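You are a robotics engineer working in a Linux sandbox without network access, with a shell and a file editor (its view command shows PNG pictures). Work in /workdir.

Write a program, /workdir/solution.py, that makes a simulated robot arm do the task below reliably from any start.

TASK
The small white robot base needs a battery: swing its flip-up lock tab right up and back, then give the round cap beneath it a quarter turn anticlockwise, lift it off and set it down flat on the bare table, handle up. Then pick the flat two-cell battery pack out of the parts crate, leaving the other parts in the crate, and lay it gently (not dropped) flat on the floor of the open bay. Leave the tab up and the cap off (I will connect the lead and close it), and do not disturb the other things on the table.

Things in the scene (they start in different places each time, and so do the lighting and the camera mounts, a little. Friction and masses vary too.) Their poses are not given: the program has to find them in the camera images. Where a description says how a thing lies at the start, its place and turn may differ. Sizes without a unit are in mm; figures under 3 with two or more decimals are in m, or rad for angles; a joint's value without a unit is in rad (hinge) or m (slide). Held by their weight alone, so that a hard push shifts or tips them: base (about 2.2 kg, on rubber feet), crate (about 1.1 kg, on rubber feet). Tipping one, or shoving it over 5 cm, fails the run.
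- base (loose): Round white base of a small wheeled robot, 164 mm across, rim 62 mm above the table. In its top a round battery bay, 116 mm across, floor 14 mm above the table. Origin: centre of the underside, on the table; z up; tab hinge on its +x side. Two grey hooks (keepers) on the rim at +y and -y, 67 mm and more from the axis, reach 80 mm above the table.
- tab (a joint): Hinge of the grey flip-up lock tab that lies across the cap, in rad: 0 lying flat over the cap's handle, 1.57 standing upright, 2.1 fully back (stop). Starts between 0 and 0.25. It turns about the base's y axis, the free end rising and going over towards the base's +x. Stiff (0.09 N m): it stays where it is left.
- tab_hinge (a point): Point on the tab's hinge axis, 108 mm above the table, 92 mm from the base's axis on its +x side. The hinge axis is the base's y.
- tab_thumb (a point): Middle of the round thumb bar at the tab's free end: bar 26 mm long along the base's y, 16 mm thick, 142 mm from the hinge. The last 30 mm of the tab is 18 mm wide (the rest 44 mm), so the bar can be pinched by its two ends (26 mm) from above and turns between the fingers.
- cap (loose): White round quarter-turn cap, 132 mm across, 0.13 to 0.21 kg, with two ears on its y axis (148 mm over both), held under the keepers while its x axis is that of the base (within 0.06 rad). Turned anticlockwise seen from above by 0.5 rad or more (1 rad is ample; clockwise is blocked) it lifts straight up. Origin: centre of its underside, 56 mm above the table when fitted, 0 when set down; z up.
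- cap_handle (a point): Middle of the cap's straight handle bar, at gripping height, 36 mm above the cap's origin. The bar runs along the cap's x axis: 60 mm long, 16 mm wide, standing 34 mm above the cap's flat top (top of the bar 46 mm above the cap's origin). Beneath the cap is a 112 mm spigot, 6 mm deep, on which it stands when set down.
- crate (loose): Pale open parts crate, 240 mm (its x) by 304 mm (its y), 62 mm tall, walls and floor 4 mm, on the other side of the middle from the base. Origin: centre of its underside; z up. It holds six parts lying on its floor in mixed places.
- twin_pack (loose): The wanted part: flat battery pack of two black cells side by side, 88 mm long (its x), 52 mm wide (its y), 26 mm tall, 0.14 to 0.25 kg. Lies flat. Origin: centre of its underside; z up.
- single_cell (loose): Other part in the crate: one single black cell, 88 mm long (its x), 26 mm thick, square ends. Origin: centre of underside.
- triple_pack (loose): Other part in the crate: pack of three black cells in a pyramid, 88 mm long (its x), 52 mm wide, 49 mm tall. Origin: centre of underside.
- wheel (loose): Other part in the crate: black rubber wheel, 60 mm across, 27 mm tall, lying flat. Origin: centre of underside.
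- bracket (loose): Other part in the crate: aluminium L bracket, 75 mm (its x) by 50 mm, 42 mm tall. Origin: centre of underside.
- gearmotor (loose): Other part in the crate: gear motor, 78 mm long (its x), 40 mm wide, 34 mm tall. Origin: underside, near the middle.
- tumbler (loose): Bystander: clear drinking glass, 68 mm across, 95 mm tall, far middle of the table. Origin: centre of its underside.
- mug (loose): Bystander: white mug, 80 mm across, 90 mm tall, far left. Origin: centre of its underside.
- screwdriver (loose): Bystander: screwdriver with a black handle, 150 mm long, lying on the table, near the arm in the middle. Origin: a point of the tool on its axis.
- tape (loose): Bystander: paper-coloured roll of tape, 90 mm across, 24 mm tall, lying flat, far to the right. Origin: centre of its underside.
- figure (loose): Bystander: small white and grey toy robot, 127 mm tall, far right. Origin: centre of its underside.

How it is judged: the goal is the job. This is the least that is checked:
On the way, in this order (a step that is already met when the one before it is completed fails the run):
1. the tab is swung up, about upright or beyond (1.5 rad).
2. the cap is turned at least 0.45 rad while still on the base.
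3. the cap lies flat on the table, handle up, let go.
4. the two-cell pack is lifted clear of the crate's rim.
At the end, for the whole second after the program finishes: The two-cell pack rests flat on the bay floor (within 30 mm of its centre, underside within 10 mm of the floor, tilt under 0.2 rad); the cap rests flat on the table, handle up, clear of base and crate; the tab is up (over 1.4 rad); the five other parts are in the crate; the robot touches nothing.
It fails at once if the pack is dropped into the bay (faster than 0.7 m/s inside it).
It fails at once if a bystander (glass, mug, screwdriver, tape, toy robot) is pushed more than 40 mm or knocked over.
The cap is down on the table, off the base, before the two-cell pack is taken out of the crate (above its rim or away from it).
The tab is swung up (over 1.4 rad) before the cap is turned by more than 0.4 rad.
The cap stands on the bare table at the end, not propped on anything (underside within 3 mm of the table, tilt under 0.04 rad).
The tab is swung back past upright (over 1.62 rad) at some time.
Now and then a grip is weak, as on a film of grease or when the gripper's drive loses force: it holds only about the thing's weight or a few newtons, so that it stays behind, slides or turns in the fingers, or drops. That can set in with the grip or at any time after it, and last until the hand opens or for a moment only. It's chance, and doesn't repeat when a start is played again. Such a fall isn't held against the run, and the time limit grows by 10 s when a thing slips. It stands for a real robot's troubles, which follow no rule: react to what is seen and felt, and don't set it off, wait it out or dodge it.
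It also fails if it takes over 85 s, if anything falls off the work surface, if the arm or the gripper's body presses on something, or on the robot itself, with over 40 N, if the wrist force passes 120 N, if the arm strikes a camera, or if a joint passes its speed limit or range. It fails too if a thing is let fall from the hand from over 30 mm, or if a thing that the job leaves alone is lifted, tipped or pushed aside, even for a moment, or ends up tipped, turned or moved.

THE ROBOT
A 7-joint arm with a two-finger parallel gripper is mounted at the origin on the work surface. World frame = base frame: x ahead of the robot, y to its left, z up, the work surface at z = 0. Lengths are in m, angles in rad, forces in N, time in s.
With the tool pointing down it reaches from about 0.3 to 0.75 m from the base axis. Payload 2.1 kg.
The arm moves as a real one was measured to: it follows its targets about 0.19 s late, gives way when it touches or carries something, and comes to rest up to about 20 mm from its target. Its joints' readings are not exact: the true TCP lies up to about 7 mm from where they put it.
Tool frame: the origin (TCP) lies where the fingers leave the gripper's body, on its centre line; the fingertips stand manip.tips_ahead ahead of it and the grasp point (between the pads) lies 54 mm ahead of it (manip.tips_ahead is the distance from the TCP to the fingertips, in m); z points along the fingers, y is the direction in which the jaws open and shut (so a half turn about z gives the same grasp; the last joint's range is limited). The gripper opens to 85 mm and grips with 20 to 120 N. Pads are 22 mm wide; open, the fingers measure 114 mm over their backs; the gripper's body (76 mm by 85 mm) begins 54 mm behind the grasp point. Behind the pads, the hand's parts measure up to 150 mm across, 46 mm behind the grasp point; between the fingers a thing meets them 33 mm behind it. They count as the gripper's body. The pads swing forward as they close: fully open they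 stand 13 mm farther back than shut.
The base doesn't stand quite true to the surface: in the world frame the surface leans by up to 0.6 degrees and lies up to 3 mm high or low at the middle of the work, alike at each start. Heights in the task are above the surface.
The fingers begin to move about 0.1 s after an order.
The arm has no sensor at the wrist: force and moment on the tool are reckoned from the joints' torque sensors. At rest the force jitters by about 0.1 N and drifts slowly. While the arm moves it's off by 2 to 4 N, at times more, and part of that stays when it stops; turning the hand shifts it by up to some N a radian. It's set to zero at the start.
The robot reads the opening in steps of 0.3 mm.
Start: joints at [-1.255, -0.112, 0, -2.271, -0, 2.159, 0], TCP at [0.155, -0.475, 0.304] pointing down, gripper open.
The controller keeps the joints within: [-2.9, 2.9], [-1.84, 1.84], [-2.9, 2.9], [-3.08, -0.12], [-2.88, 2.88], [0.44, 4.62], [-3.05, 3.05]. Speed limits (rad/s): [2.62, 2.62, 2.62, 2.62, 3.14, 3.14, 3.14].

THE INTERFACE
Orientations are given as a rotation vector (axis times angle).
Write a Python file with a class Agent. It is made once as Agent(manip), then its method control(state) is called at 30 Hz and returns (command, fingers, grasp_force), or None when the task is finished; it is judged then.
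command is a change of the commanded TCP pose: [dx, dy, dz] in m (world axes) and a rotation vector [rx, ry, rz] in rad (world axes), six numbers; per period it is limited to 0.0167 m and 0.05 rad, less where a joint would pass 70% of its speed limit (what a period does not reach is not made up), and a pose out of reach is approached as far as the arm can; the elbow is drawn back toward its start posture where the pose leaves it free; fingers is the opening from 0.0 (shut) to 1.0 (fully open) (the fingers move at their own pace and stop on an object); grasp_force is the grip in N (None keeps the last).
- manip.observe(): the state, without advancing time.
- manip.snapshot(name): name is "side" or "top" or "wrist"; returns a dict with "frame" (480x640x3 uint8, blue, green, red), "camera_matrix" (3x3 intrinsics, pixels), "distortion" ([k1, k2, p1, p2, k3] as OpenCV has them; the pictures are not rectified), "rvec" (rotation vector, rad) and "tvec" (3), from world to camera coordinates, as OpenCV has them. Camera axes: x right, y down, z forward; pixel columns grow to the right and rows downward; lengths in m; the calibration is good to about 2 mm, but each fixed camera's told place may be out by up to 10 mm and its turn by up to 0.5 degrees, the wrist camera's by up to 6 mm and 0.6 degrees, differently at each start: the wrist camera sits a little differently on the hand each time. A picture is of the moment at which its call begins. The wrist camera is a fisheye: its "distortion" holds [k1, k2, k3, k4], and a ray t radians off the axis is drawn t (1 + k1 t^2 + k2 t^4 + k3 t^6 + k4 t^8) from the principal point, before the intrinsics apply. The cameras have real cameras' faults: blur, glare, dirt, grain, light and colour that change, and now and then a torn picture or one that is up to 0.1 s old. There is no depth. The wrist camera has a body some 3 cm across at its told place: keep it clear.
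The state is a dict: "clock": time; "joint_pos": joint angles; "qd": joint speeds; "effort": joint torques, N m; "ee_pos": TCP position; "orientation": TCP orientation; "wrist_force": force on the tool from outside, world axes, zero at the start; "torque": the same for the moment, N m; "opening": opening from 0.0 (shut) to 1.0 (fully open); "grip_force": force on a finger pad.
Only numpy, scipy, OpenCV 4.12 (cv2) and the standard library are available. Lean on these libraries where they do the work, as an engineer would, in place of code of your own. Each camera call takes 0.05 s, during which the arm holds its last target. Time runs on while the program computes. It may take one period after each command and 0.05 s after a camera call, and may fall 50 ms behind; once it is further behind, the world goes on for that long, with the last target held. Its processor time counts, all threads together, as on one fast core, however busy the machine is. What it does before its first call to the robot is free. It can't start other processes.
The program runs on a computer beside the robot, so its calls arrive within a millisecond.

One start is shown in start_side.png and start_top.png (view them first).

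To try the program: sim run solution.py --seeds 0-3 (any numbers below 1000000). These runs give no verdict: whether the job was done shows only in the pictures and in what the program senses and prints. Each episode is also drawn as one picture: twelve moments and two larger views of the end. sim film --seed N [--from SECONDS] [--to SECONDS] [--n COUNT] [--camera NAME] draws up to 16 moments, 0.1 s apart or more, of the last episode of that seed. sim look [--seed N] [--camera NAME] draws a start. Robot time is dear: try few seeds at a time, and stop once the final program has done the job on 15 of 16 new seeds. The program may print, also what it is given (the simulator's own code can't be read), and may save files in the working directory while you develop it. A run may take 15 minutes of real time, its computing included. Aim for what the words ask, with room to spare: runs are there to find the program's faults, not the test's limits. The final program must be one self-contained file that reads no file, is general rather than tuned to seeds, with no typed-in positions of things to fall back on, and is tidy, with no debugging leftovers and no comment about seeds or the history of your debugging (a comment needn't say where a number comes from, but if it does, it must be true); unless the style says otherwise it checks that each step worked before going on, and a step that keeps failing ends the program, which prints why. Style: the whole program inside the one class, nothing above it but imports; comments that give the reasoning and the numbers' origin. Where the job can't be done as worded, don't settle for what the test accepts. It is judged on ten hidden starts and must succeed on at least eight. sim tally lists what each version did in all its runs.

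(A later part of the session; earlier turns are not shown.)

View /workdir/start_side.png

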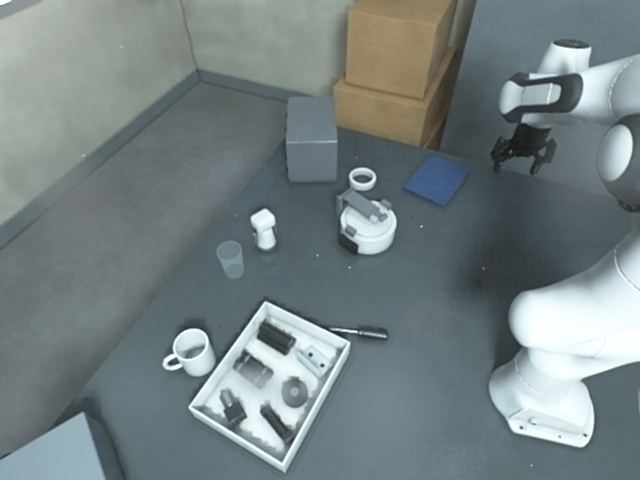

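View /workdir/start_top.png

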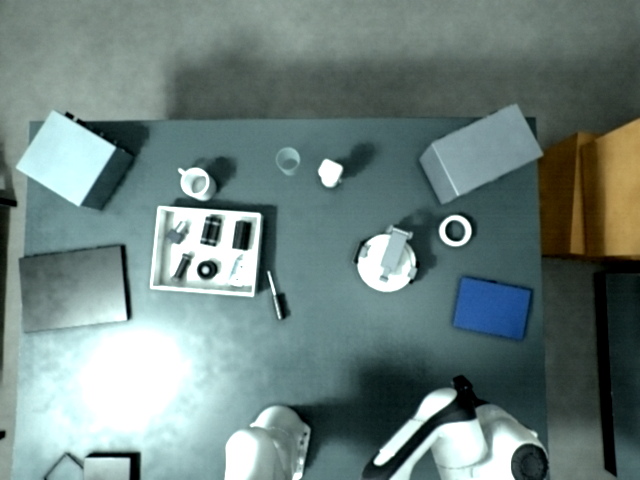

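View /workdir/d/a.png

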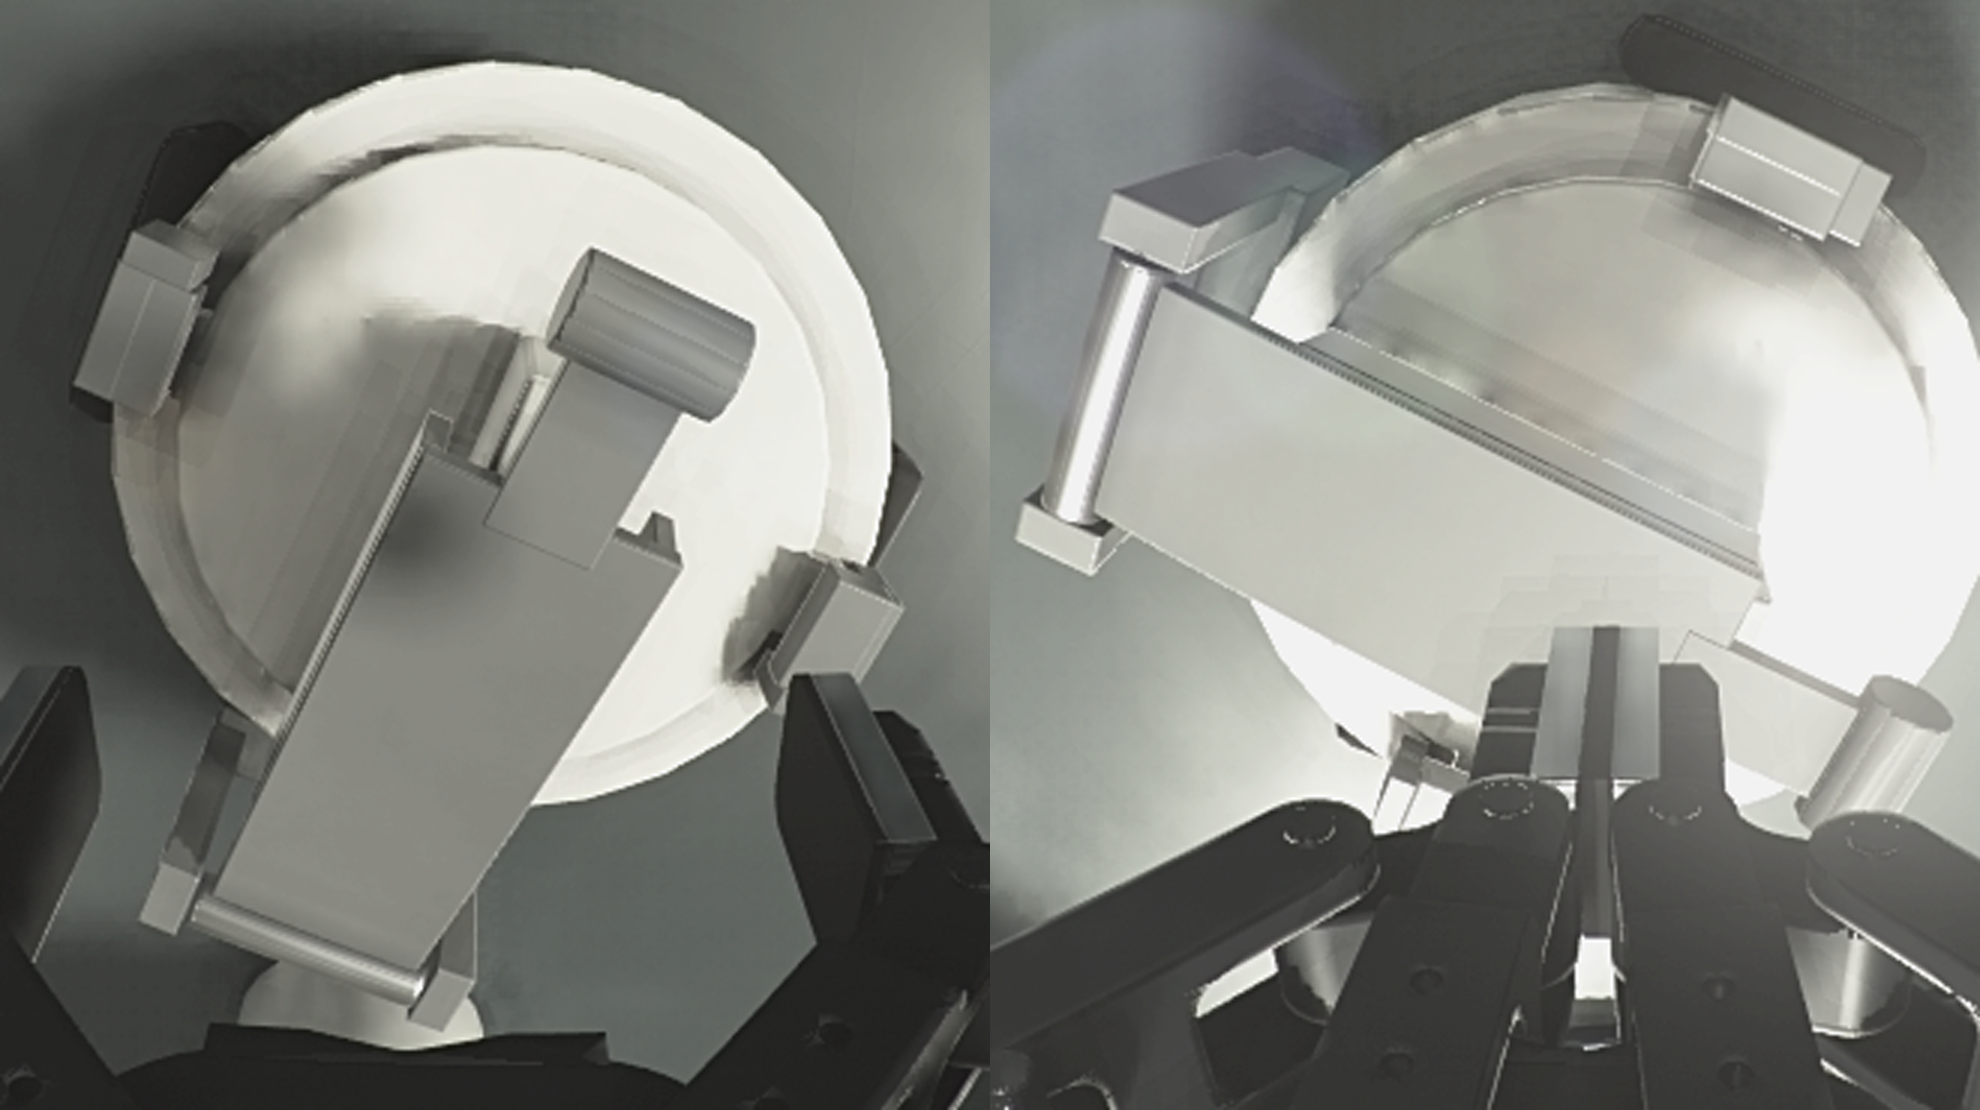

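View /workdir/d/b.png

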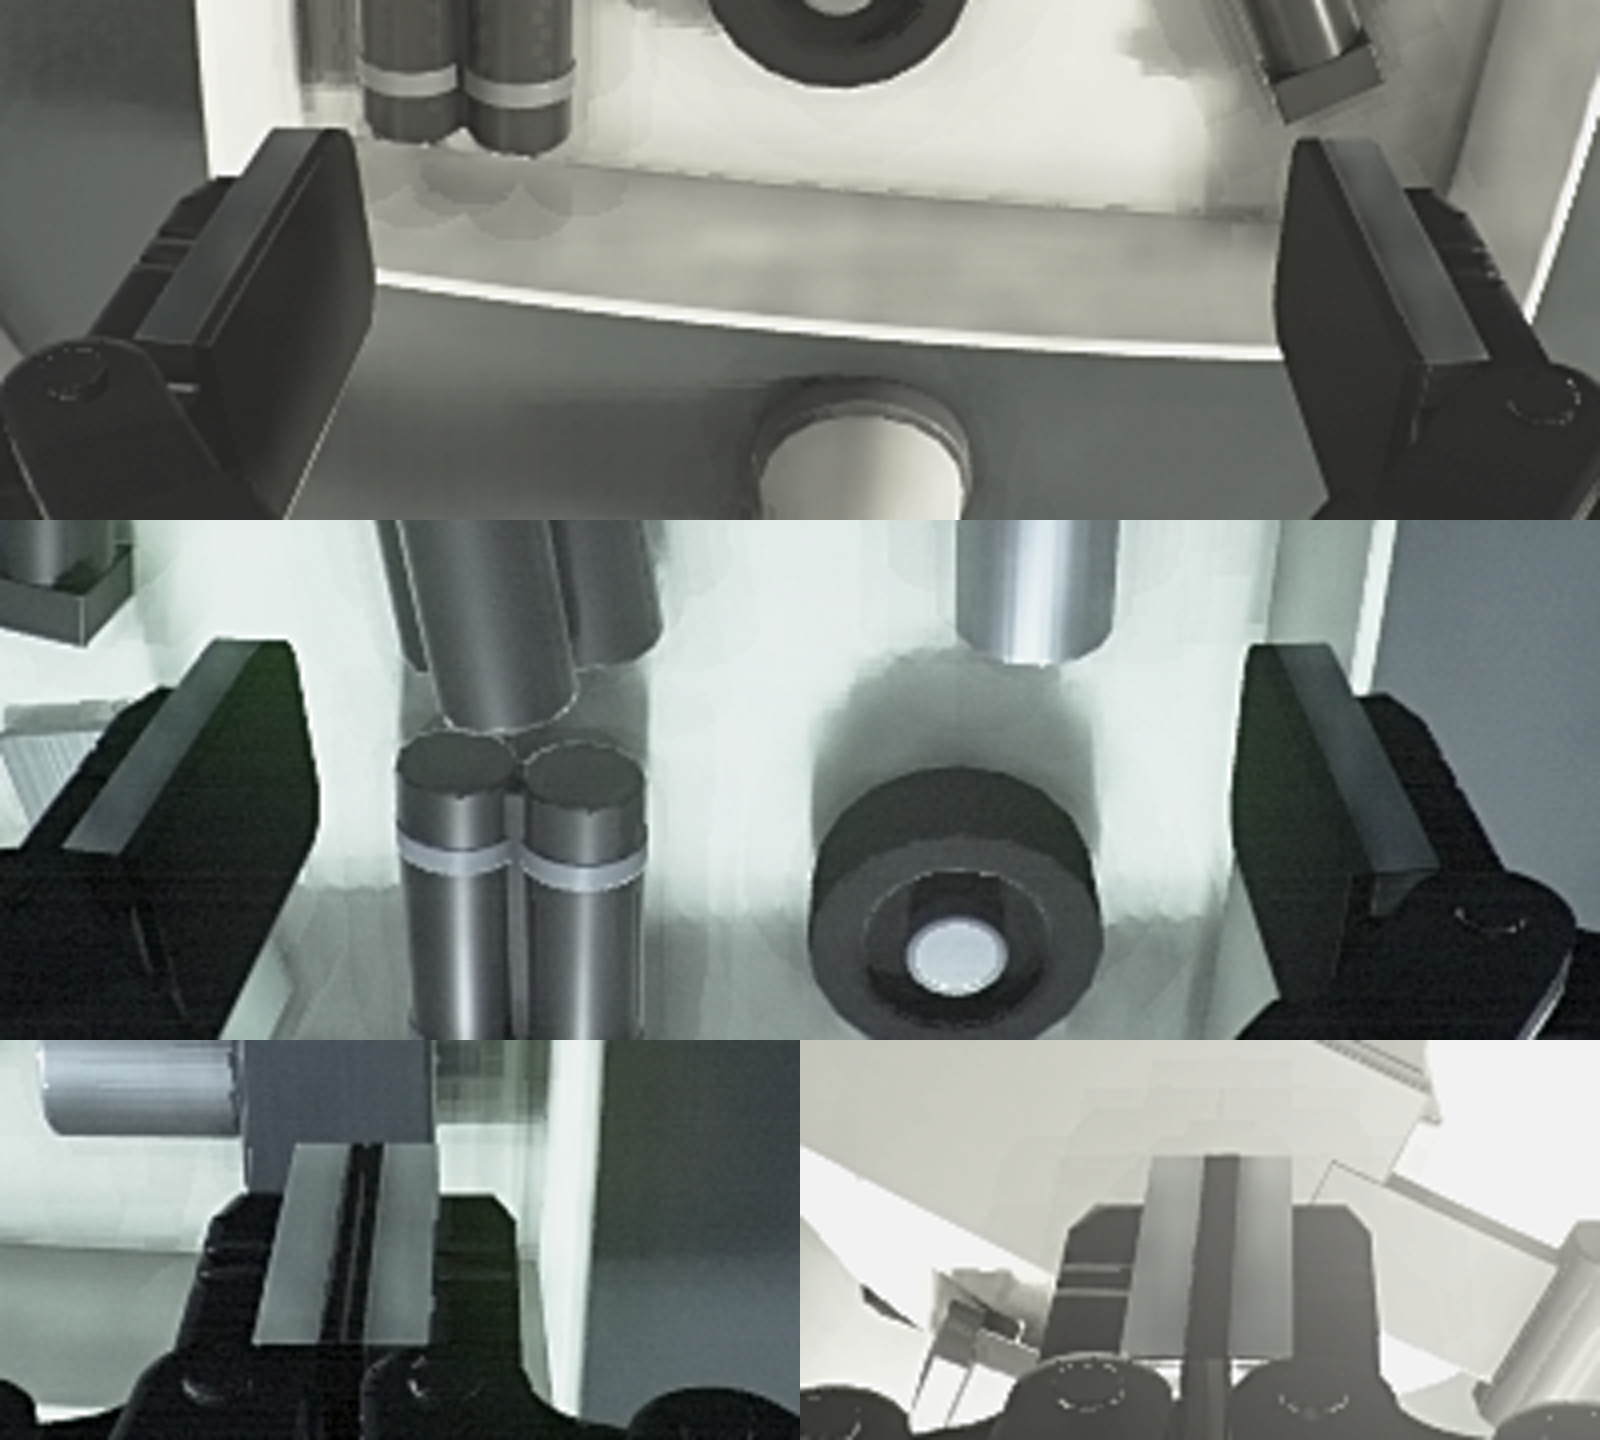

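```bash
cd /workdir; cat > vis.py <<'E'
import cv2
import numpy as np
from scipy.optimize import least_squares
from scipy.spatial.transform import Rotation as R


class Vis:
    @staticmethod
    def frame(xyz=(0, 0, 0), rotvec=(0, 0, 0)):
        T = np.eye(4)
        T[:3, :3] = cv2.Rodrigues(np.array(rotvec, float))[0]
        T[:3, 3] = np.ravel(xyz)
        return T

    @staticmethod
    def carry(T, points):
        return np.asarray(points) @ T[:3, :3].T + T[:3, 3]

    def placed(self, q):
        return self.frame(q[:3], (q[3], q[4], 0)) @ self.frame(rotvec=(0, 0, q[5]))

    @staticmethod
    def box(x, y, z, step=4):
        lo, hi = np.sort([x, y, z]).T / 1000
        eye = np.eye(3)
        points, along = [], []
        for i in range(3):
            n = max(1, round((hi[i] - lo[i]) * 1000 / step)) if step else 0
            for a in (lo, hi):
                for b in (lo, hi):
                    for u in (np.arange(n) + 0.5) / max(n, 1):
                        points.append(np.roll([lo[i] + u * (hi[i] - lo[i]), a[i - 2], b[i - 1]], i))
                        along.append(eye[i])
        return dict(planes=np.r_[np.c_[eye, -hi], np.c_[-eye, lo]],
                    points=np.reshape(points, (-1, 3)), along=np.reshape(along, (-1, 3)))

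    @staticmethod
    def cylinder(centre, axis, radius, length, step=4):
        centre, r, h = np.array(centre) / 1000, radius / 1000, length / 2000
        w, u, v = np.roll(np.eye(3), -axis, 0)
        def spokes(n):
            a = np.arange(n)[:, None] * 2 * np.pi / n
            return np.cos(a) * u + np.sin(a) * v
        faces, out = np.r_[spokes(20), [w, -w]], spokes(round(2 * np.pi * radius / step))
        reach = np.r_[[r * np.cos(np.pi / 20)] * 20, h, h]
        n = max(1, round(length / step))
        return dict(planes=np.c_[faces, -faces @ centre - reach],
                    points=centre + np.r_[r * out + h * w, r * out - h * w],
                    along=np.tile(np.cross(w, out), (2, 1)),
                    spine=centre + h * w * ((2 * np.arange(n)[:, None] + 1) / n - 1), axis=w, radius=r)

    def outline(self, solid, eye):
        if "spine" not in solid:
            return solid["points"], solid["along"]
        w, r, spine = solid["axis"], solid["radius"], solid["spine"]
        d = eye - spine[0]
        d -= w * (d @ w)
        c = r / np.linalg.norm(d)
        if c >= 1:
            return solid["points"], solid["along"]
        side = np.sqrt(1 - c * c) * np.cross(w, d)
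        return (np.r_[solid["points"], spine + c * (c * d + side), spine + c * (c * d - side)],
                np.r_[solid["along"], np.tile(w, (2 * len(spine), 1))])

    def hidden(self, points, parts):
        out = np.zeros(len(points), bool)
        for T, solids in parts:
            inv = np.linalg.inv(T)
            p = self.carry(inv, points)
            for s in solids:
                depth = p @ s["planes"][:, :3].T + s["planes"][:, 3] + 0.0003
                rate = (inv[:3, 3] - p) @ s["planes"][:, :3].T + 1e-12
                t = -depth / rate
                out |= np.where(rate < 0, t, 0).max(1).clip(0) < np.where(rate > 0, t, 1).min(1).clip(max=1)
        return out

    def build(self):
        b, c = self.box, self.cylinder
        self.body = [c((0, 0, 34), 2, 82, 56)]
        self.fittings = [s for k in (1, -1) for s in (
            b((-13, 13), (k * 67, k * 82), (74, 80)), b((85, 99), (k * 26, k * 34), (60, 115)))]
        self.tab = [b((-112, 0), (-22, 22), (-2, 2)), b((-142, -112), (-9, 9), (-2, 2)), c((-142, 0, 0), 1, 8, 26, 2)]
        self.cap = [c((0, 0, 9), 2, 66, 6), b((-30, 30), (-8, 8), (12, 46))]

    def hand(self, opening):
        y = 42.5 * opening
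        z = 72.6 - 57.24 + np.sqrt(57.5 ** 2 - (y - 5.5) ** 2)
        pads = [self.box((-11, 11), (k * y, k * (y + 7.5)), (z - 37.5, z), 2) for k in (1, -1)]
        rest = [self.box((-42, 42), (-48, 48), (-90, 3), 0)]
        for k in (1, -1):
            rest += [self.box((-9, 9), (k * (y + 7.5), k * (y + 19)), (0, z - 7), 0),
                     self.box((-21, 21), (k * (y - 4), k * (y + 38)), (-30, z - 40), 0),
                     self.box((-21, 21), (0, k * y), (-30, z - 52), 0)]
        return pads, rest

    def make_view(self, shot, state):
        grey = cv2.cvtColor(shot["frame"], cv2.COLOR_BGR2GRAY).astype(np.float32)
        v = dict(colour=shot["frame"], grey=cv2.GaussianBlur(grey, (0, 0), 0.7), K=shot["camera_matrix"], D=np.array(shot["distortion"], float),
                 told=self.frame(shot["tvec"], shot["rvec"]), wrist=len(shot["distortion"]) == 4)
        if v["wrist"]:
            v["tool"] = self.frame(state["ee_pos"], state["orientation"])
            v["pads"], v["hand"] = self.hand(state["opening"])
        return v

    def camera(self, view, mount=None):
        if not view["wrist"]:
            return view["told"]
        mount = self.mount if mount is None else mount
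        return self.frame(mount[:3], mount[3:]) @ view["told"]

    @staticmethod
    def pixels(view, points):
        if view["wrist"]:
            flat = points[:, :2] / points[:, 2:].clip(0.01)
            return cv2.fisheye.distortPoints(flat[None], view["K"], view["D"])[0]
        return cv2.projectPoints(points, np.zeros(3), np.zeros(3), view["K"], view["D"])[0][:, 0]

    def edges(self, view, parts, screens=()):
        """Visible: part index, local point, pixel, normal."""
        C = self.camera(view)
        parts = [(C @ T, s) for T, s in parts]
        screens = parts + [(C @ T, s) for T, s in screens]
        if view["wrist"]:
            screens.append((C @ view["tool"], view["pads"] + view["hand"]))
        rows = []
        for i, (T, solids) in enumerate(parts):
            eye = np.linalg.inv(T)[:3, 3]
            p, t = map(np.concatenate, zip(*(self.outline(s, eye) for s in solids)))
            rows.append((np.full(len(p), i), p, self.carry(T, p), t @ T[:3, :3].T))
        part, local, p, t = map(np.concatenate, zip(*rows))
        uv = self.pixels(view, p)
        d = self.pixels(view, p + 0.001 * t) - uv
        size = np.linalg.norm(d, axis=1)
        ok = (np.abs(uv - (319.5, 239.5)) < (315, 235)).all(1) & (size > 0.25 * np.median(size))
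        ok[ok] = ~self.hidden(p[ok], screens)
        return part[ok], local[ok], uv[ok], d[ok, ::-1] * (1, -1) / size[ok, None]

    @staticmethod
    def sample(image, uv):
        uv = uv.astype(np.float32)
        return cv2.remap(image, uv[..., 0], uv[..., 1], cv2.INTER_LINEAR, borderMode=cv2.BORDER_REPLICATE)

    def nearest_edge(self, view, uv, normal, reach):
        s = np.arange(-reach - 1.5, reach + 1.6, 0.5)
        line = uv[:, None] + s[:, None] * normal[:, None]
        side = (normal[:, ::-1] * (1, -1))[:, None]
        profile = sum(self.sample(view["grey"], line + k * side) for k in (-1.5, 0, 1.5)) / 3
        g, s = np.abs(profile[:, 2:] - profile[:, :-2]), s[2:-2]
        a, b, c = g[:, :-2], g[:, 1:-1], g[:, 2:]
        merit = ((b >= a) & (b > c) & (b > 2)) * b / (b + 8) * np.exp(-(s / reach) ** 2)
        i, k = np.arange(len(uv)), merit.argmax(1)
        a, b, c = a[i, k], b[i, k], c[i, k]
        shift = s[k] + 0.25 * ((a - c) / np.minimum(a - 2 * b + c, -1e-6)).clip(-1, 1)
        return shift, (merit[i, k] > 0) * b / (b + 4)

    def fit(self, views, model, q0, spread, reaches=(8, 4, 2.5), calibrate=False, screens=(), prior=None):
        n = len(q0)
        q = np.array(q0, float)
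        centre = q if prior is None else prior
        if calibrate:
            q, centre, spread = np.r_[q, self.mount], np.r_[centre, np.zeros(6)], np.r_[spread, [0.004] * 3, [0.006] * 3]
        spread = np.array(spread)
        def parts(view, q):
            return model(q[:n]) + ([(view["tool"], view["pads"])] if calibrate else [])
        for reach in reaches:
            found = []
            for v in views:
                part, local, uv, normal = self.edges(v, parts(v, q), screens)
                if len(uv) < 10:
                    continue
                shift, weight = self.nearest_edge(v, uv, normal, reach)
                found.append((v, part, local, uv + shift[:, None] * normal, normal * weight[:, None], shift, weight))
            if not found:
                return q[:n], 0.0
            def misfit(x):
                q = centre + x * spread
                out = []
                for v, part, local, target, normal, *_ in found:
                    T = (self.camera(v, q[n:] if calibrate else None) @ np.array([T for T, _ in parts(v, q)]))[part]
                    p = np.einsum("nij,nj->ni", T[:, :3, :3], local) + T[:, :3, 3]
                    out.append(((self.pixels(v, p) - target) * normal).sum(1))
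                e = np.concatenate(out)
                return np.r_[0.5 * e / (1 + (e / (0.25 * reach)) ** 2) ** 0.35, x]
            q = centre + spread * least_squares(misfit, (q - centre) / spread, max_nfev=4).x
            if calibrate:
                self.mount = q[n:]
        return q[:n], np.mean(np.concatenate([(np.abs(f[5]) < 1.5) * f[6] for f in found]))

    def base_model(self, q):
        T = self.placed(q)
        return [(T, self.body + self.fittings), (T @ self.frame((0.092, 0, 0.108), (0, q[6], 0)), self.tab),
                (T @ self.frame((0, 0, 0.056)), self.cap)]

    def draw(self, v, parts, k=2, pads=True):
        im = cv2.resize(cv2.convertScaleAbs(v["colour"], alpha=1.3), None, fx=k, fy=k, interpolation=cv2.INTER_CUBIC)
        if v["wrist"] and pads: parts = parts + [(v["tool"], v["pads"])]
        for p in self.edges(v, parts)[2]:
            cv2.circle(im, tuple(np.round(((p + .5) * k - .5) * 4).astype(int)), 5, (0, 0, 255), -1, shift=2)
        return im
E
cat > t1.py <<'E'
from vis import *
import pickle,time
np.set_printoptions(precision=4,suppress=True,linewidth=200)
V=Vis();V.build();V.mount=np.zeros(6)
sh,_=pickle.load(open('d/s2.pk','rb'))
vs=[V.make_view(s,s['st']) for s in sh]
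def back(v,uv,z):
    C=np.linalg.inv(V.camera(v)); r=np.r_[cv2.fisheye.undistortPoints(np.array([[uv]],float),v['K'],v['D'])[0,0],1]; d=C[:3,:3]@r
    return C[:3,3]+d*(z-C[2,3])/d[2]
c=back(vs[6],(323,218),.062);t=back(vs[6],(360,180),.125);print(c,t)
q=[c[0],c[1],0,0,0,np.arctan2(*(c-t)[1::-1]),.12]
t0=time.time()
q,s=V.fit(vs[6:9],V.base_model,q,[.02,.02,.005,.012,.012,.2,.2],reaches=(16,12,8,6,4,3,2.5),calibrate=True);print(q,s,V.mount,time.time()-t0)
cv2.imwrite('d/a.png',np.hstack([V.draw(vs[7],V.base_model(q),3)[300:,400:1500],V.draw(vs[8],V.base_model(q),3)[300:,300:1400]]))
E
python3 t1.py
```

View /workdir/d/a.png

```text
[0.5035 0.2715 0.062 ] [0.463  0.2924 0.125 ]
[ 0.4995  0.2687  0.0002 -0.0019 -0.003  -0.4351  0.168 ] 0.6336489 [-0.      0.0054 -0.0013 -0.0031  0.0077  0.0016] 0.8416073322296143
```

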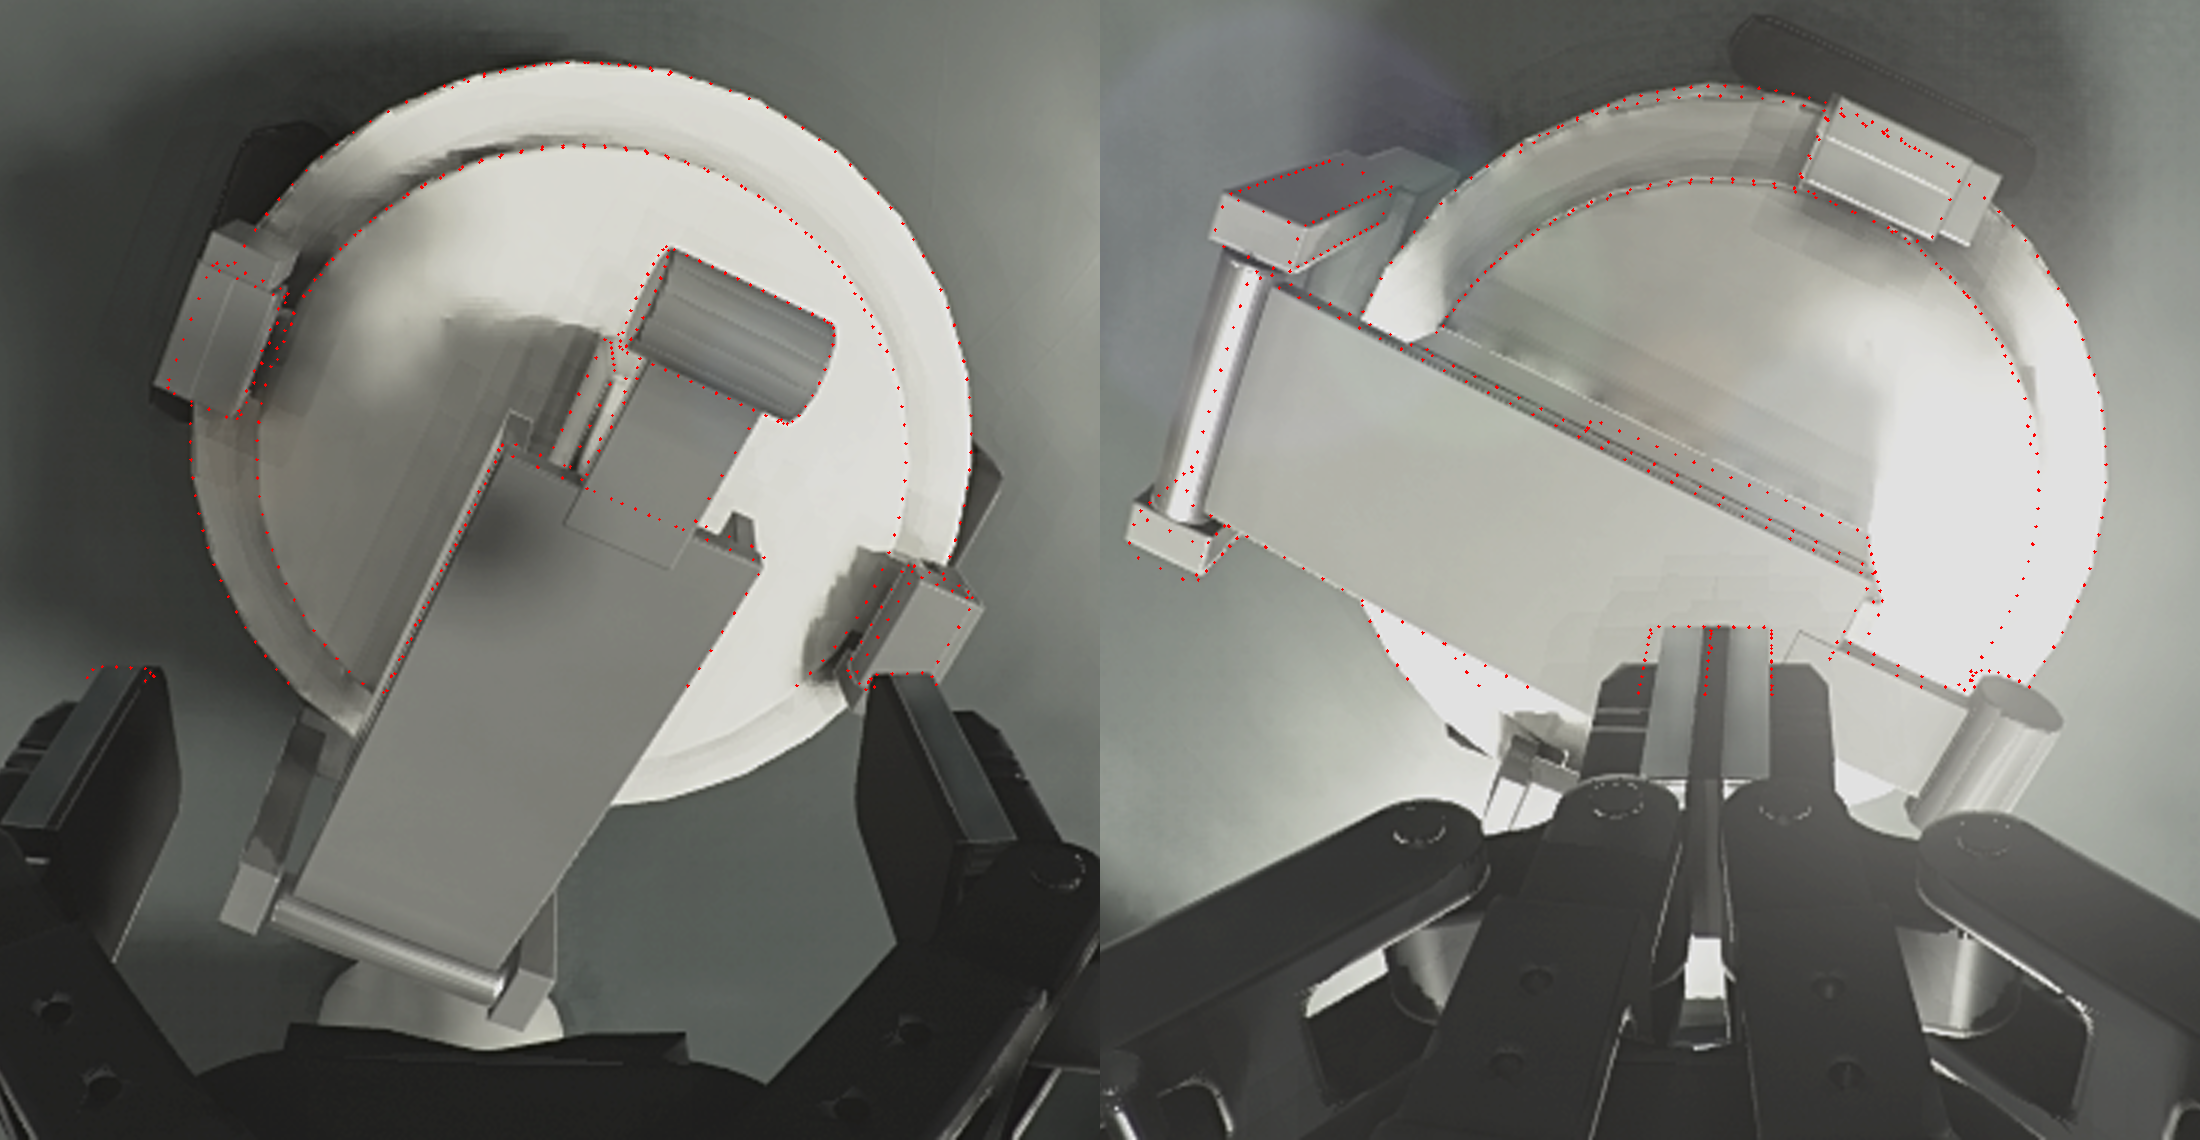

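```bash
cd /workdir; cat >> t1.py <<'E'
B=np.linalg.inv(V.placed(q))
def ray(v,uv):
    C=B@np.linalg.inv(V.camera(v)); r=np.r_[cv2.fisheye.undistortPoints(np.array([[uv]],float),v['K'],v['D'])[0,0],1]; return C[:3,3],C[:3,:3]@r
def at(i,p,z):
    uv=((p[0]+400+.5)/3-.5,(p[1]+300.5)/3-.5) if i==7 else ((p[0]-1100+300.5)/3-.5,(p[1]+300.5)/3-.5)
    o,d=ray(vs[i],uv); return (o+d*(z/1000-o[2])/d[2])*1000
print('keeper',[at(7,p,80).round(1) for p in [(152,385),(232,415),(278,290),(198,258),(214,232),(275,283),(984,603),(918,563)]])
print([at(8,p,80).round(1) for p in [(1836,95),(1802,178),(1935,238),(1972,160),(2000,176),(1968,246)]])
for z in (114,116,118):print('post',z,[at(7,p,z).round(1) for p in [(220,920),(256,933),(280,877),(243,866),(488,1018),(523,1030),(553,980)]],[at(8,p,z).round(1) for p in [(1224,195),(1308,228),(1293,272),(1208,237),(1125,538),(1200,574)]])
for z in (100,110,115,120):print('rib',z,at(7,(510,411),z).round(1),at(7,(530,420),z).round(1),at(7,(733,512),z).round(1),at(7,(750,519),z).round(1))
# pads
def padray(v,uv,x):
    C=np.linalg.inv(V.camera(v)@v['tool']); r=np.r_[cv2.fisheye.undistortPoints(np.array([[uv]],float),v['K'],v['D'])[0,0],1]; d=C[:3,:3]@r;o=C[:3,3]
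    return ((o+d*(x/1000-o[0])/d[0])*1000).round(1)
f=lambda p:((p[0]+.5)/4-.5+100,(p[1]+.5)/4-.5+290)
print([padray(vs[3],f(p),-11) for p in [(274,128),(350,130),(138,340),(195,345),(1298,140),(1375,141),(1425,362),(1488,361)]],[padray(vs[3],f(p),11) for p in [(376,285),(1274,295)]])
f=lambda p:((p[0]-800+.5)/4-.5+200,(p[1]-1040+.5)/4-.5+280)
print([padray(vs[8],f(p),-11) for p in [(1147,1155),(1205,1155),(1237,1155),(1292,1156),(1122,1355),(1292,1358)]],[padray(vs[8],f(p),-7) for p in [(1098,1205),(1072,1228),(1050,1350),(1350,1207),(1372,1230),(1380,1370)]])
# rectified crate
def rect(v,z,x0,x1,y0,y1,s):
    X,Y=np.meshgrid(np.arange(x0,x1,s),np.arange(y0,y1,s)); P=np.c_[X.ravel(),Y.ravel(),np.full(X.size,z)]
    return V.sample(v['colour'],V.pixels(v,V.carry(V.camera(v),P)).reshape(*X.shape,2))
cv2.imwrite('d/a.png',cv2.convertScaleAbs(np.hstack([rect(vs[3],z,.35,.7,-.42,-.05,.0005) for z in (.028,.062)]),alpha=1.4))
E
python3 t1.py
```

View /workdir/d/a.png

```text
[0.5035 0.2715 0.062 ] [0.463  0.2924 0.125 ]
[ 0.4995  0.2687  0.0002 -0.0019 -0.003  -0.4351  0.168 ] 0.6336489 [-0.      0.0054 -0.0013 -0.0031  0.0077  0.0016] 0.9346945285797119
keeper [array([ 13.3, -84.8,  80. ]), array([ 12.2, -67.9,  80. ]), array([-14.1, -68.2,  80. ]), array([-13.6, -84.7,  80. ]), array([-19.3, -83.6,  80. ]), array([-15.1, -69.3,  80. ]), array([-13.3,  84.4,  80. ]), array([-15.4,  66.7,  80. ])]
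[array([ 13.5, -84.8,  80. ]), array([ 12.8, -68.7,  80. ]), array([-13.7, -68.8,  80. ]), array([-13.6, -84.5,  80. ]), array([-19.5, -84.1,  80. ]), array([-19.8, -70.1,  80. ])]
post 114 [array([ 99.8, -32.9, 114. ]), array([ 99.4, -25.3, 114. ]), array([ 83.1, -25.4, 114. ]), array([ 84.1, -32.7, 114. ]), array([ 99.3,  24.7, 114. ]), array([ 99.5,  32.5, 114. ]), array([ 83.7,  32.2, 114. ])] [array([ 99.6, -33.6, 114. ]), array([ 84.1, -34. , 114. ]), array([ 84.1, -26.3, 114. ]), array([100.1, -26. , 114. ]), array([100.3,  32.1, 114. ]), array([ 84.6,  32.2, 114. ])]
post 116 [array([ 98. , -32.9, 116. ]), array([ 97.6, -25.4, 116. ]), array([ 81.5, -25.5, 116. ]), array([ 82.4, -32.7, 116. ]), array([ 97.5,  24.1, 116. ]), array([ 97.6,  31.8, 116. ]), array([ 82.1,  31.4, 116. ])] [array([ 98.9, -34.2, 116. ]), array([ 83.5, -34.6, 116. ]), array([ 83.5, -27. , 116. ]), array([ 99.4, -26.7, 116. ]), array([ 99.6,  30.8, 116. ]), array([ 84. ,  30.9, 116. ])]
post 118 [array([ 96.2, -32.9, 118. ]), array([ 95.8, -25.5, 118. ]), array([ 79.8, -25.6, 118. ]), array([ 80.8, -32.8, 118. ]), array([ 95.7,  23.4, 118. ]), array([ 95.8,  31.1, 118. ]), array([ 80.4,  30.7, 118. ])] [array([ 98.2, -34.7, 118. ]), array([ 83. , -35.1, 118. ]), array([ 83. , -27.6, 118. ]), array([ 98.6, -27.3, 118. ]), array([ 98.9,  29.6, 118. ]), array([ 83.5,  29.7, 118. ])]
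rib 100 [-16.2 -21.  100. ] [-16.2 -17.3 100. ] [-15.5  21.8 100. ] [-15.6  25.1 100. ]
rib 110 [-19.  -21.8 110. ] [-19.  -18.2 110. ] [-18.4  19.  110. ] [-18.4  22.2 110. ]
rib 115 [-20.4 -22.1 115. ] [-20.4 -18.7 115. ] [-19.8  17.6 115. ] [-19.8  20.7 115. ]
rib 120 [-21.8 -22.5 120. ] [-21.8 -19.1 120. ] [-21.2  16.2 120. ] [-21.3  19.2 120. ]
[array([-11. ,  48.7,  59.4]), array([-11. ,  41.4,  59.8]), array([-11. ,  48.4,  25.7]), array([-11. ,  43.7,  25.9]), array([-11. , -42.8,  59.2]), array([-11. , -49.7,  58.5]), array([-11. , -45.1,  25.8]), array([-11. , -49.8,  25.3])] [array([11. , 44.1, 67.2]), array([ 11. , -44.6,  67. ])]
[array([-11. ,   6.3,  72.5]), array([-11. ,   0.9,  72.6]), array([-11. ,  -2.1,  72.7]), array([-11. ,  -7.2,  72.5]), array([-11. ,   5.6,  38.8]), array([-11. ,  -7.3,  38.6])] [array([-7. , 10.8, 69.9]), array([-7. , 12.7, 65.4]), array([-7. , 12.2, 45.2]), array([ -7. , -12.6,  69.8]), array([ -7. , -14.5,  65.5]), array([ -7. , -14.2,  42.8])]
```

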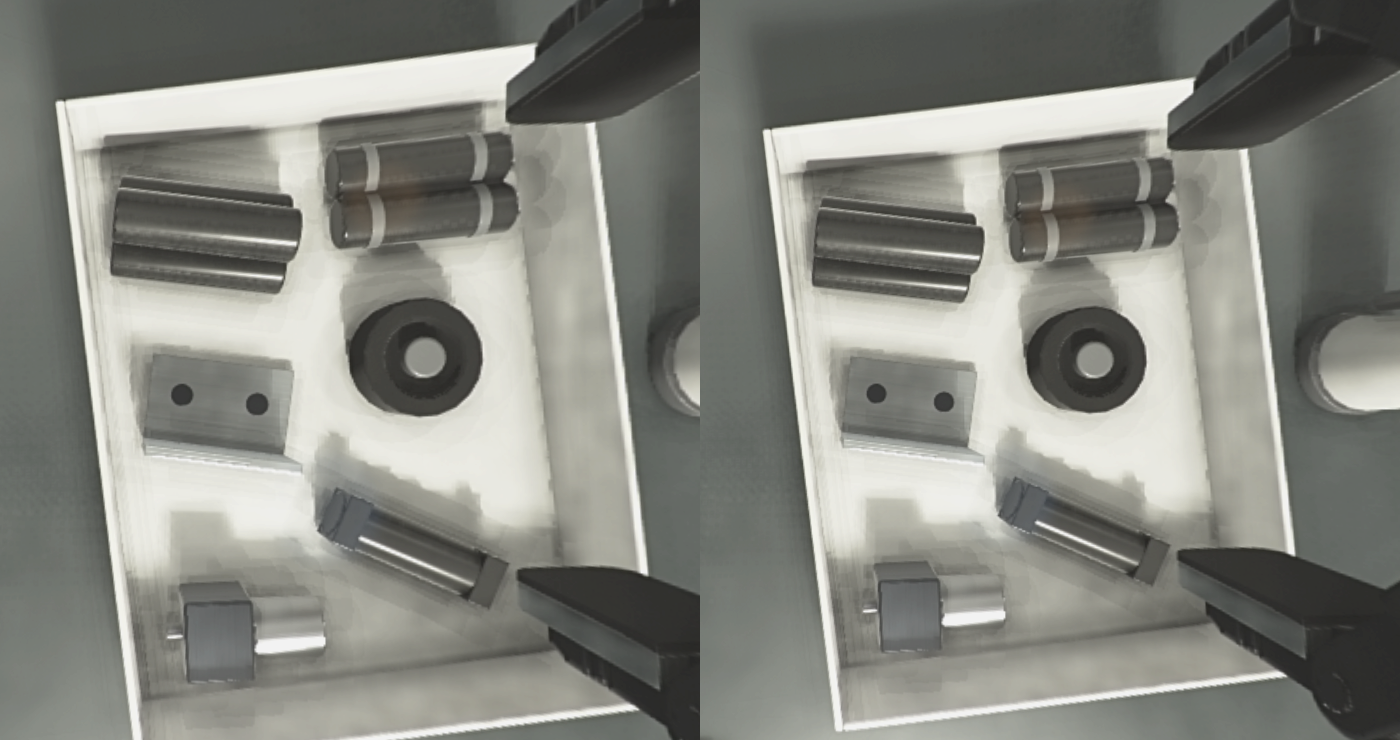

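```bash
cd /workdir; cat > grab.py <<'E'
import pickle,os
class Agent:
    def __init__(s,m):
        sh=[m.snapshot(n) for n in ('top','top','top','side','side','side')]
        pickle.dump(sh,open(f'd/g{os.getpid()}.pk','wb')); print(os.getpid())
    def control(s,st): return None
E
sim run grab.py --seeds 0-15 | grep -v -e peaks -e printed -e drawn | paste - - 
cat > t2.py <<'E'
from vis import *
import pickle,glob,time
class W(Vis):
    def flatten(self, view, z, area, cell):
        x, y = np.meshgrid(np.arange(*area[0], cell), np.arange(*area[1], cell))
        p = self.carry(self.camera(view), np.c_[x.ravel(), y.ravel(), np.full(x.size, z)])
        return self.sample(view["grey"], self.pixels(view, p).reshape(*x.shape, 2))
    @staticmethod
    def slopes(image, soft):
        image = cv2.GaussianBlur(image, (0, 0), 1)
        g = np.dstack(np.gradient(image))
        return (g / (np.linalg.norm(g, axis=2, keepdims=True) + soft)).astype(np.float32)
    def match(self, views, z, area, cell, sketch, radius, yaws, count=1):
        field = sum(self.slopes(self.flatten(v, z, area, cell), 4) for v in views) / len(views)
        n = int(radius / cell) + 3
        field = np.pad(field, ((n, n), (n, n), (0, 0)))
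        x, y = np.mgrid[-n:n + 1, -n:n + 1][::-1] * cell * 1000
        scores = []
        for a in yaws:
            t = sketch(x * np.cos(a) + y * np.sin(a), y * np.cos(a) - x * np.sin(a)).astype(np.float32)
            t = np.dstack(np.gradient(cv2.GaussianBlur(t, (0, 0), 1)))
            scores.append(cv2.matchTemplate(field, t / np.linalg.norm(t, axis=2).sum(), cv2.TM_CCORR))
        best, turn = np.max(scores, 0), np.argmax(scores, 0)
        out = []
        for _ in range(count):
            _, s, _, (i, j) = cv2.minMaxLoc(best)
            out.append((s, area[0][0] + i * cell, area[1][0] + j * cell, yaws[turn[j, i]]))
            cv2.circle(best, (i, j), int(radius / cell / 2), -1, -1)
        return out
if __name__=='__main__':
  V=W();V.build();ims=[]
  for f in sorted(glob.glob('d/g*.pk')):
    sh=pickle.load(open(f,'rb')); vs=[]
    for k in (0,3):
        s=dict(sh[k]); s['frame']=np.median([t['frame'] for t in sh[k:k+3]],0).astype(np.uint8); vs.append(V.make_view(s,None))
    area=((.2,.85),(-.6,.6)); t0=time.time()
    for v in (vs[:1],vs[1:],vs):
        b=V.match(v,.06,area,.005,lambda x,y:np.hypot(x,y)<82,.085,[0],2)
        c=V.match(v,.062,area,.005,lambda x,y:(abs(x)<120)&(abs(y)<152),.195,np.arange(-1.57,1.57,.06),2)
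        print(f,np.round(b[0][:3],3),round(b[1][0],2),np.round(c[0],3),round(c[1][0],2))
    print(time.time()-t0)
    im=V.flatten(vs[0],.03,((.15,.85),(-.6,.6)),.003).T[::-1,::-1]
    ims.append(im)
  cv2.imwrite('d/a.png',np.vstack([np.hstack(ims[i:i+4]) for i in range(0,16,4)]))
E
python3 t2.py
```

View /workdir/d/a.png

```text
seed 0: ran (1.6 s)	    3735
seed 1: ran (1.6 s)	    3738
seed 2: ran (1.6 s)	    3734
seed 3: ran (1.6 s)	    3740
seed 4: ran (1.6 s)	    4832
seed 5: ran (1.6 s)	    4835
seed 6: ran (1.6 s)	    4838
seed 7: ran (1.6 s)	    4841
seed 8: ran (1.6 s)	    5940
seed 9: ran (1.6 s)	    6036
seed 10: ran (1.6 s)	    6090
seed 11: ran (1.6 s)	    6093
seed 12: ran (1.6 s)	    7002
seed 13: ran (1.6 s)	    7066
seed 14: ran (1.6 s)	    7342
seed 15: ran (1.6 s)	    7376
16 run	
d/g3734.pk [0.599 0.505 0.275] 0.44 [ 0.647  0.53  -0.21  -0.07 ] 0.4
d/g3734.pk [0.687 0.505 0.28 ] 0.49 [ 0.493  0.53  -0.19  -0.13 ] 0.4
d/g3734.pk [0.638 0.505 0.28 ] 0.31 [ 0.49  0.53 -0.21 -0.07] 0.33
6.638717412948608
d/g3735.pk [0.494 0.525 0.345] 0.4 [ 0.717  0.53  -0.12   0.05 ] 0.39
d/g3735.pk [0.644 0.505 0.355] 0.45 [ 0.628  0.515 -0.105  0.05 ] 0.39
d/g3735.pk [0.499 0.51  0.355] 0.32 [ 0.51   0.52  -0.115  0.05 ] 0.28
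5.103506326675415
d/g3738.pk [ 0.762  0.555 -0.31 ] 0.52 [ 0.681  0.575  0.22  -0.01 ] 0.42
d/g3738.pk [0.582 0.53  0.215] 0.55 [ 0.583  0.58   0.2   -0.01 ] 0.33
d/g3738.pk [ 0.595  0.56  -0.315] 0.51 [ 0.434  0.575  0.205 -0.01 ] 0.31
4.512005805969238
d/g3740.pk [ 0.787  0.54  -0.33 ] 0.5 [ 0.602  0.535  0.17  -0.07 ] 0.38
d/g3740.pk [ 0.59   0.535 -0.315] 0.46 [ 0.552  0.54   0.18  -0.07 ] 0.38
d/g3740.pk [ 0.629  0.535 -0.325] 0.35 [ 0.521  0.54   0.175 -0.07 ] 0.32
4.58732533454895
d/g4832.pk [0.528 0.515 0.345] 0.42 [ 0.755  0.49  -0.165 -0.07 ] 0.43
d/g4832.pk [0.683 0.515 0.345] 0.41 [ 0.61   0.495 -0.15  -0.07 ] 0.39
d/g4832.pk [0.606 0.515 0.345] 0.39 [ 0.598  0.495 -0.16  -0.07 ] 0.32
4.48577880859375
d/g4835.pk [ 0.781  0.515 -0.285] 0.48 [ 0.555  0.575  0.24  -0.07 ] 0.38
d/g4835.pk [ 0.648  0.515 -0.275] 0.43 [ 0.574  0.57   0.245 -0.07 ] 0.4
d/g4835.pk [ 0.677  0.515 -0.28 ] 0.34 [ 0.554  0.57   0.24  -0.07 ] 0.31
5.452620029449463
d/g4838.pk [0.627 0.52  0.33 ] 0.47 [ 0.674  0.55  -0.16  -0.01 ] 0.39
d/g4838.pk [0.711 0.525 0.34 ] 0.39 [ 0.456  0.53  -0.185  1.55 ] 0.39
d/g4838.pk [0.63  0.525 0.335] 0.3 [ 0.483  0.555 -0.16  -0.01 ] 0.24
5.457849025726318
d/g4841.pk [ 0.784  0.515 -0.265] 0.5 [0.524 0.535 0.24  0.05 ] 0.42
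d/g4841.pk [ 0.574  0.52  -0.25 ] 0.41 [0.626 0.54  0.255 0.05 ] 0.45
d/g4841.pk [ 0.607  0.52  -0.265] 0.35 [0.494 0.54  0.245 0.05 ] 0.33
4.816690921783447
d/g5940.pk [0.716 0.46  0.22 ] 0.48 [ 0.664  0.495 -0.31  -0.01 ] 0.41
d/g5940.pk [0.669 0.455 0.215] 0.46 [ 0.495  0.495 -0.31  -0.01 ] 0.39
d/g5940.pk [0.65  0.46  0.215] 0.44 [ 0.579  0.495 -0.31  -0.01 ] 0.35
4.687657833099365
d/g6036.pk [ 0.734  0.51  -0.335] 0.41 [0.429 0.525 0.14  0.11 ] 0.32
d/g6036.pk [ 0.516  0.495 -0.31 ] 0.39 [0.627 0.51  0.16  0.11 ] 0.39
d/g6036.pk [ 0.509  0.51  -0.34 ] 0.35 [0.324 0.515 0.15  0.11 ] 0.22
5.013338565826416
d/g6090.pk [0.557 0.51  0.245] 0.44 [ 0.758  0.475 -0.26   0.05 ] 0.44
d/g6090.pk [0.671 0.505 0.26 ] 0.4 [ 0.565  0.475 -0.235  0.05 ] 0.41
d/g6090.pk [0.564 0.51  0.25 ] 0.3 [ 0.547  0.475 -0.255  0.05 ] 0.36
5.402619123458862
d/g6093.pk [ 0.364  0.76  -0.52 ] 0.34 [ 0.669  0.535 -0.235 -0.07 ] 0.35
d/g6093.pk [0.715 0.55  0.25 ] 0.44 [ 0.47   0.555 -0.215 -0.07 ] 0.38
d/g6093.pk [0.443 0.55  0.25 ] 0.26 [ 0.357  0.54  -0.235 -0.07 ] 0.26
4.4828033447265625
d/g7002.pk [ 0.771  0.53  -0.265] 0.48 [ 0.63  0.53  0.27 -0.07] 0.41
d/g7002.pk [ 0.629  0.53  -0.255] 0.46 [ 0.535  0.525  0.27  -0.07 ] 0.43
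d/g7002.pk [ 0.667  0.53  -0.265] 0.41 [ 0.564  0.525  0.27  -0.07 ] 0.35
4.616319179534912
d/g7066.pk [ 0.738  0.445 -0.335] 0.42 [ 0.548  0.505  0.165 -0.13 ] 0.36
d/g7066.pk [ 0.599  0.43  -0.33 ] 0.43 [ 0.517  0.49   0.16  -0.13 ] 0.37
d/g7066.pk [ 0.63   0.44  -0.335] 0.34 [ 0.428  0.495  0.165 -0.07 ] 0.27
4.89494514465332
d/g7342.pk [ 0.797  0.565 -0.325] 0.55 [0.49  0.575 0.175 0.05 ] 0.39
d/g7342.pk [ 0.482  0.57  -0.32 ] 0.46 [0.557 0.585 0.17  0.05 ] 0.33
d/g7342.pk [ 0.632  0.565 -0.325] 0.51 [0.503 0.58  0.17  0.05 ] 0.3
4.992442607879639
d/g7376.pk [0.722 0.455 0.215] 0.43 [ 0.672  0.45  -0.32  -0.01 ] 0.35
d/g7376.pk [0.707 0.45  0.215] 0.45 [ 0.525  0.445 -0.31  -0.01 ] 0.4
d/g7376.pk [0.702 0.45  0.215] 0.35 [ 0.545  0.445 -0.315 -0.01 ] 0.27
4.815605878829956
[ WARN:0@83.067] global loadsave.cpp:1063 imwrite_ Unsupported depth image for selected encoder is fallbacked to CV_8U.
```

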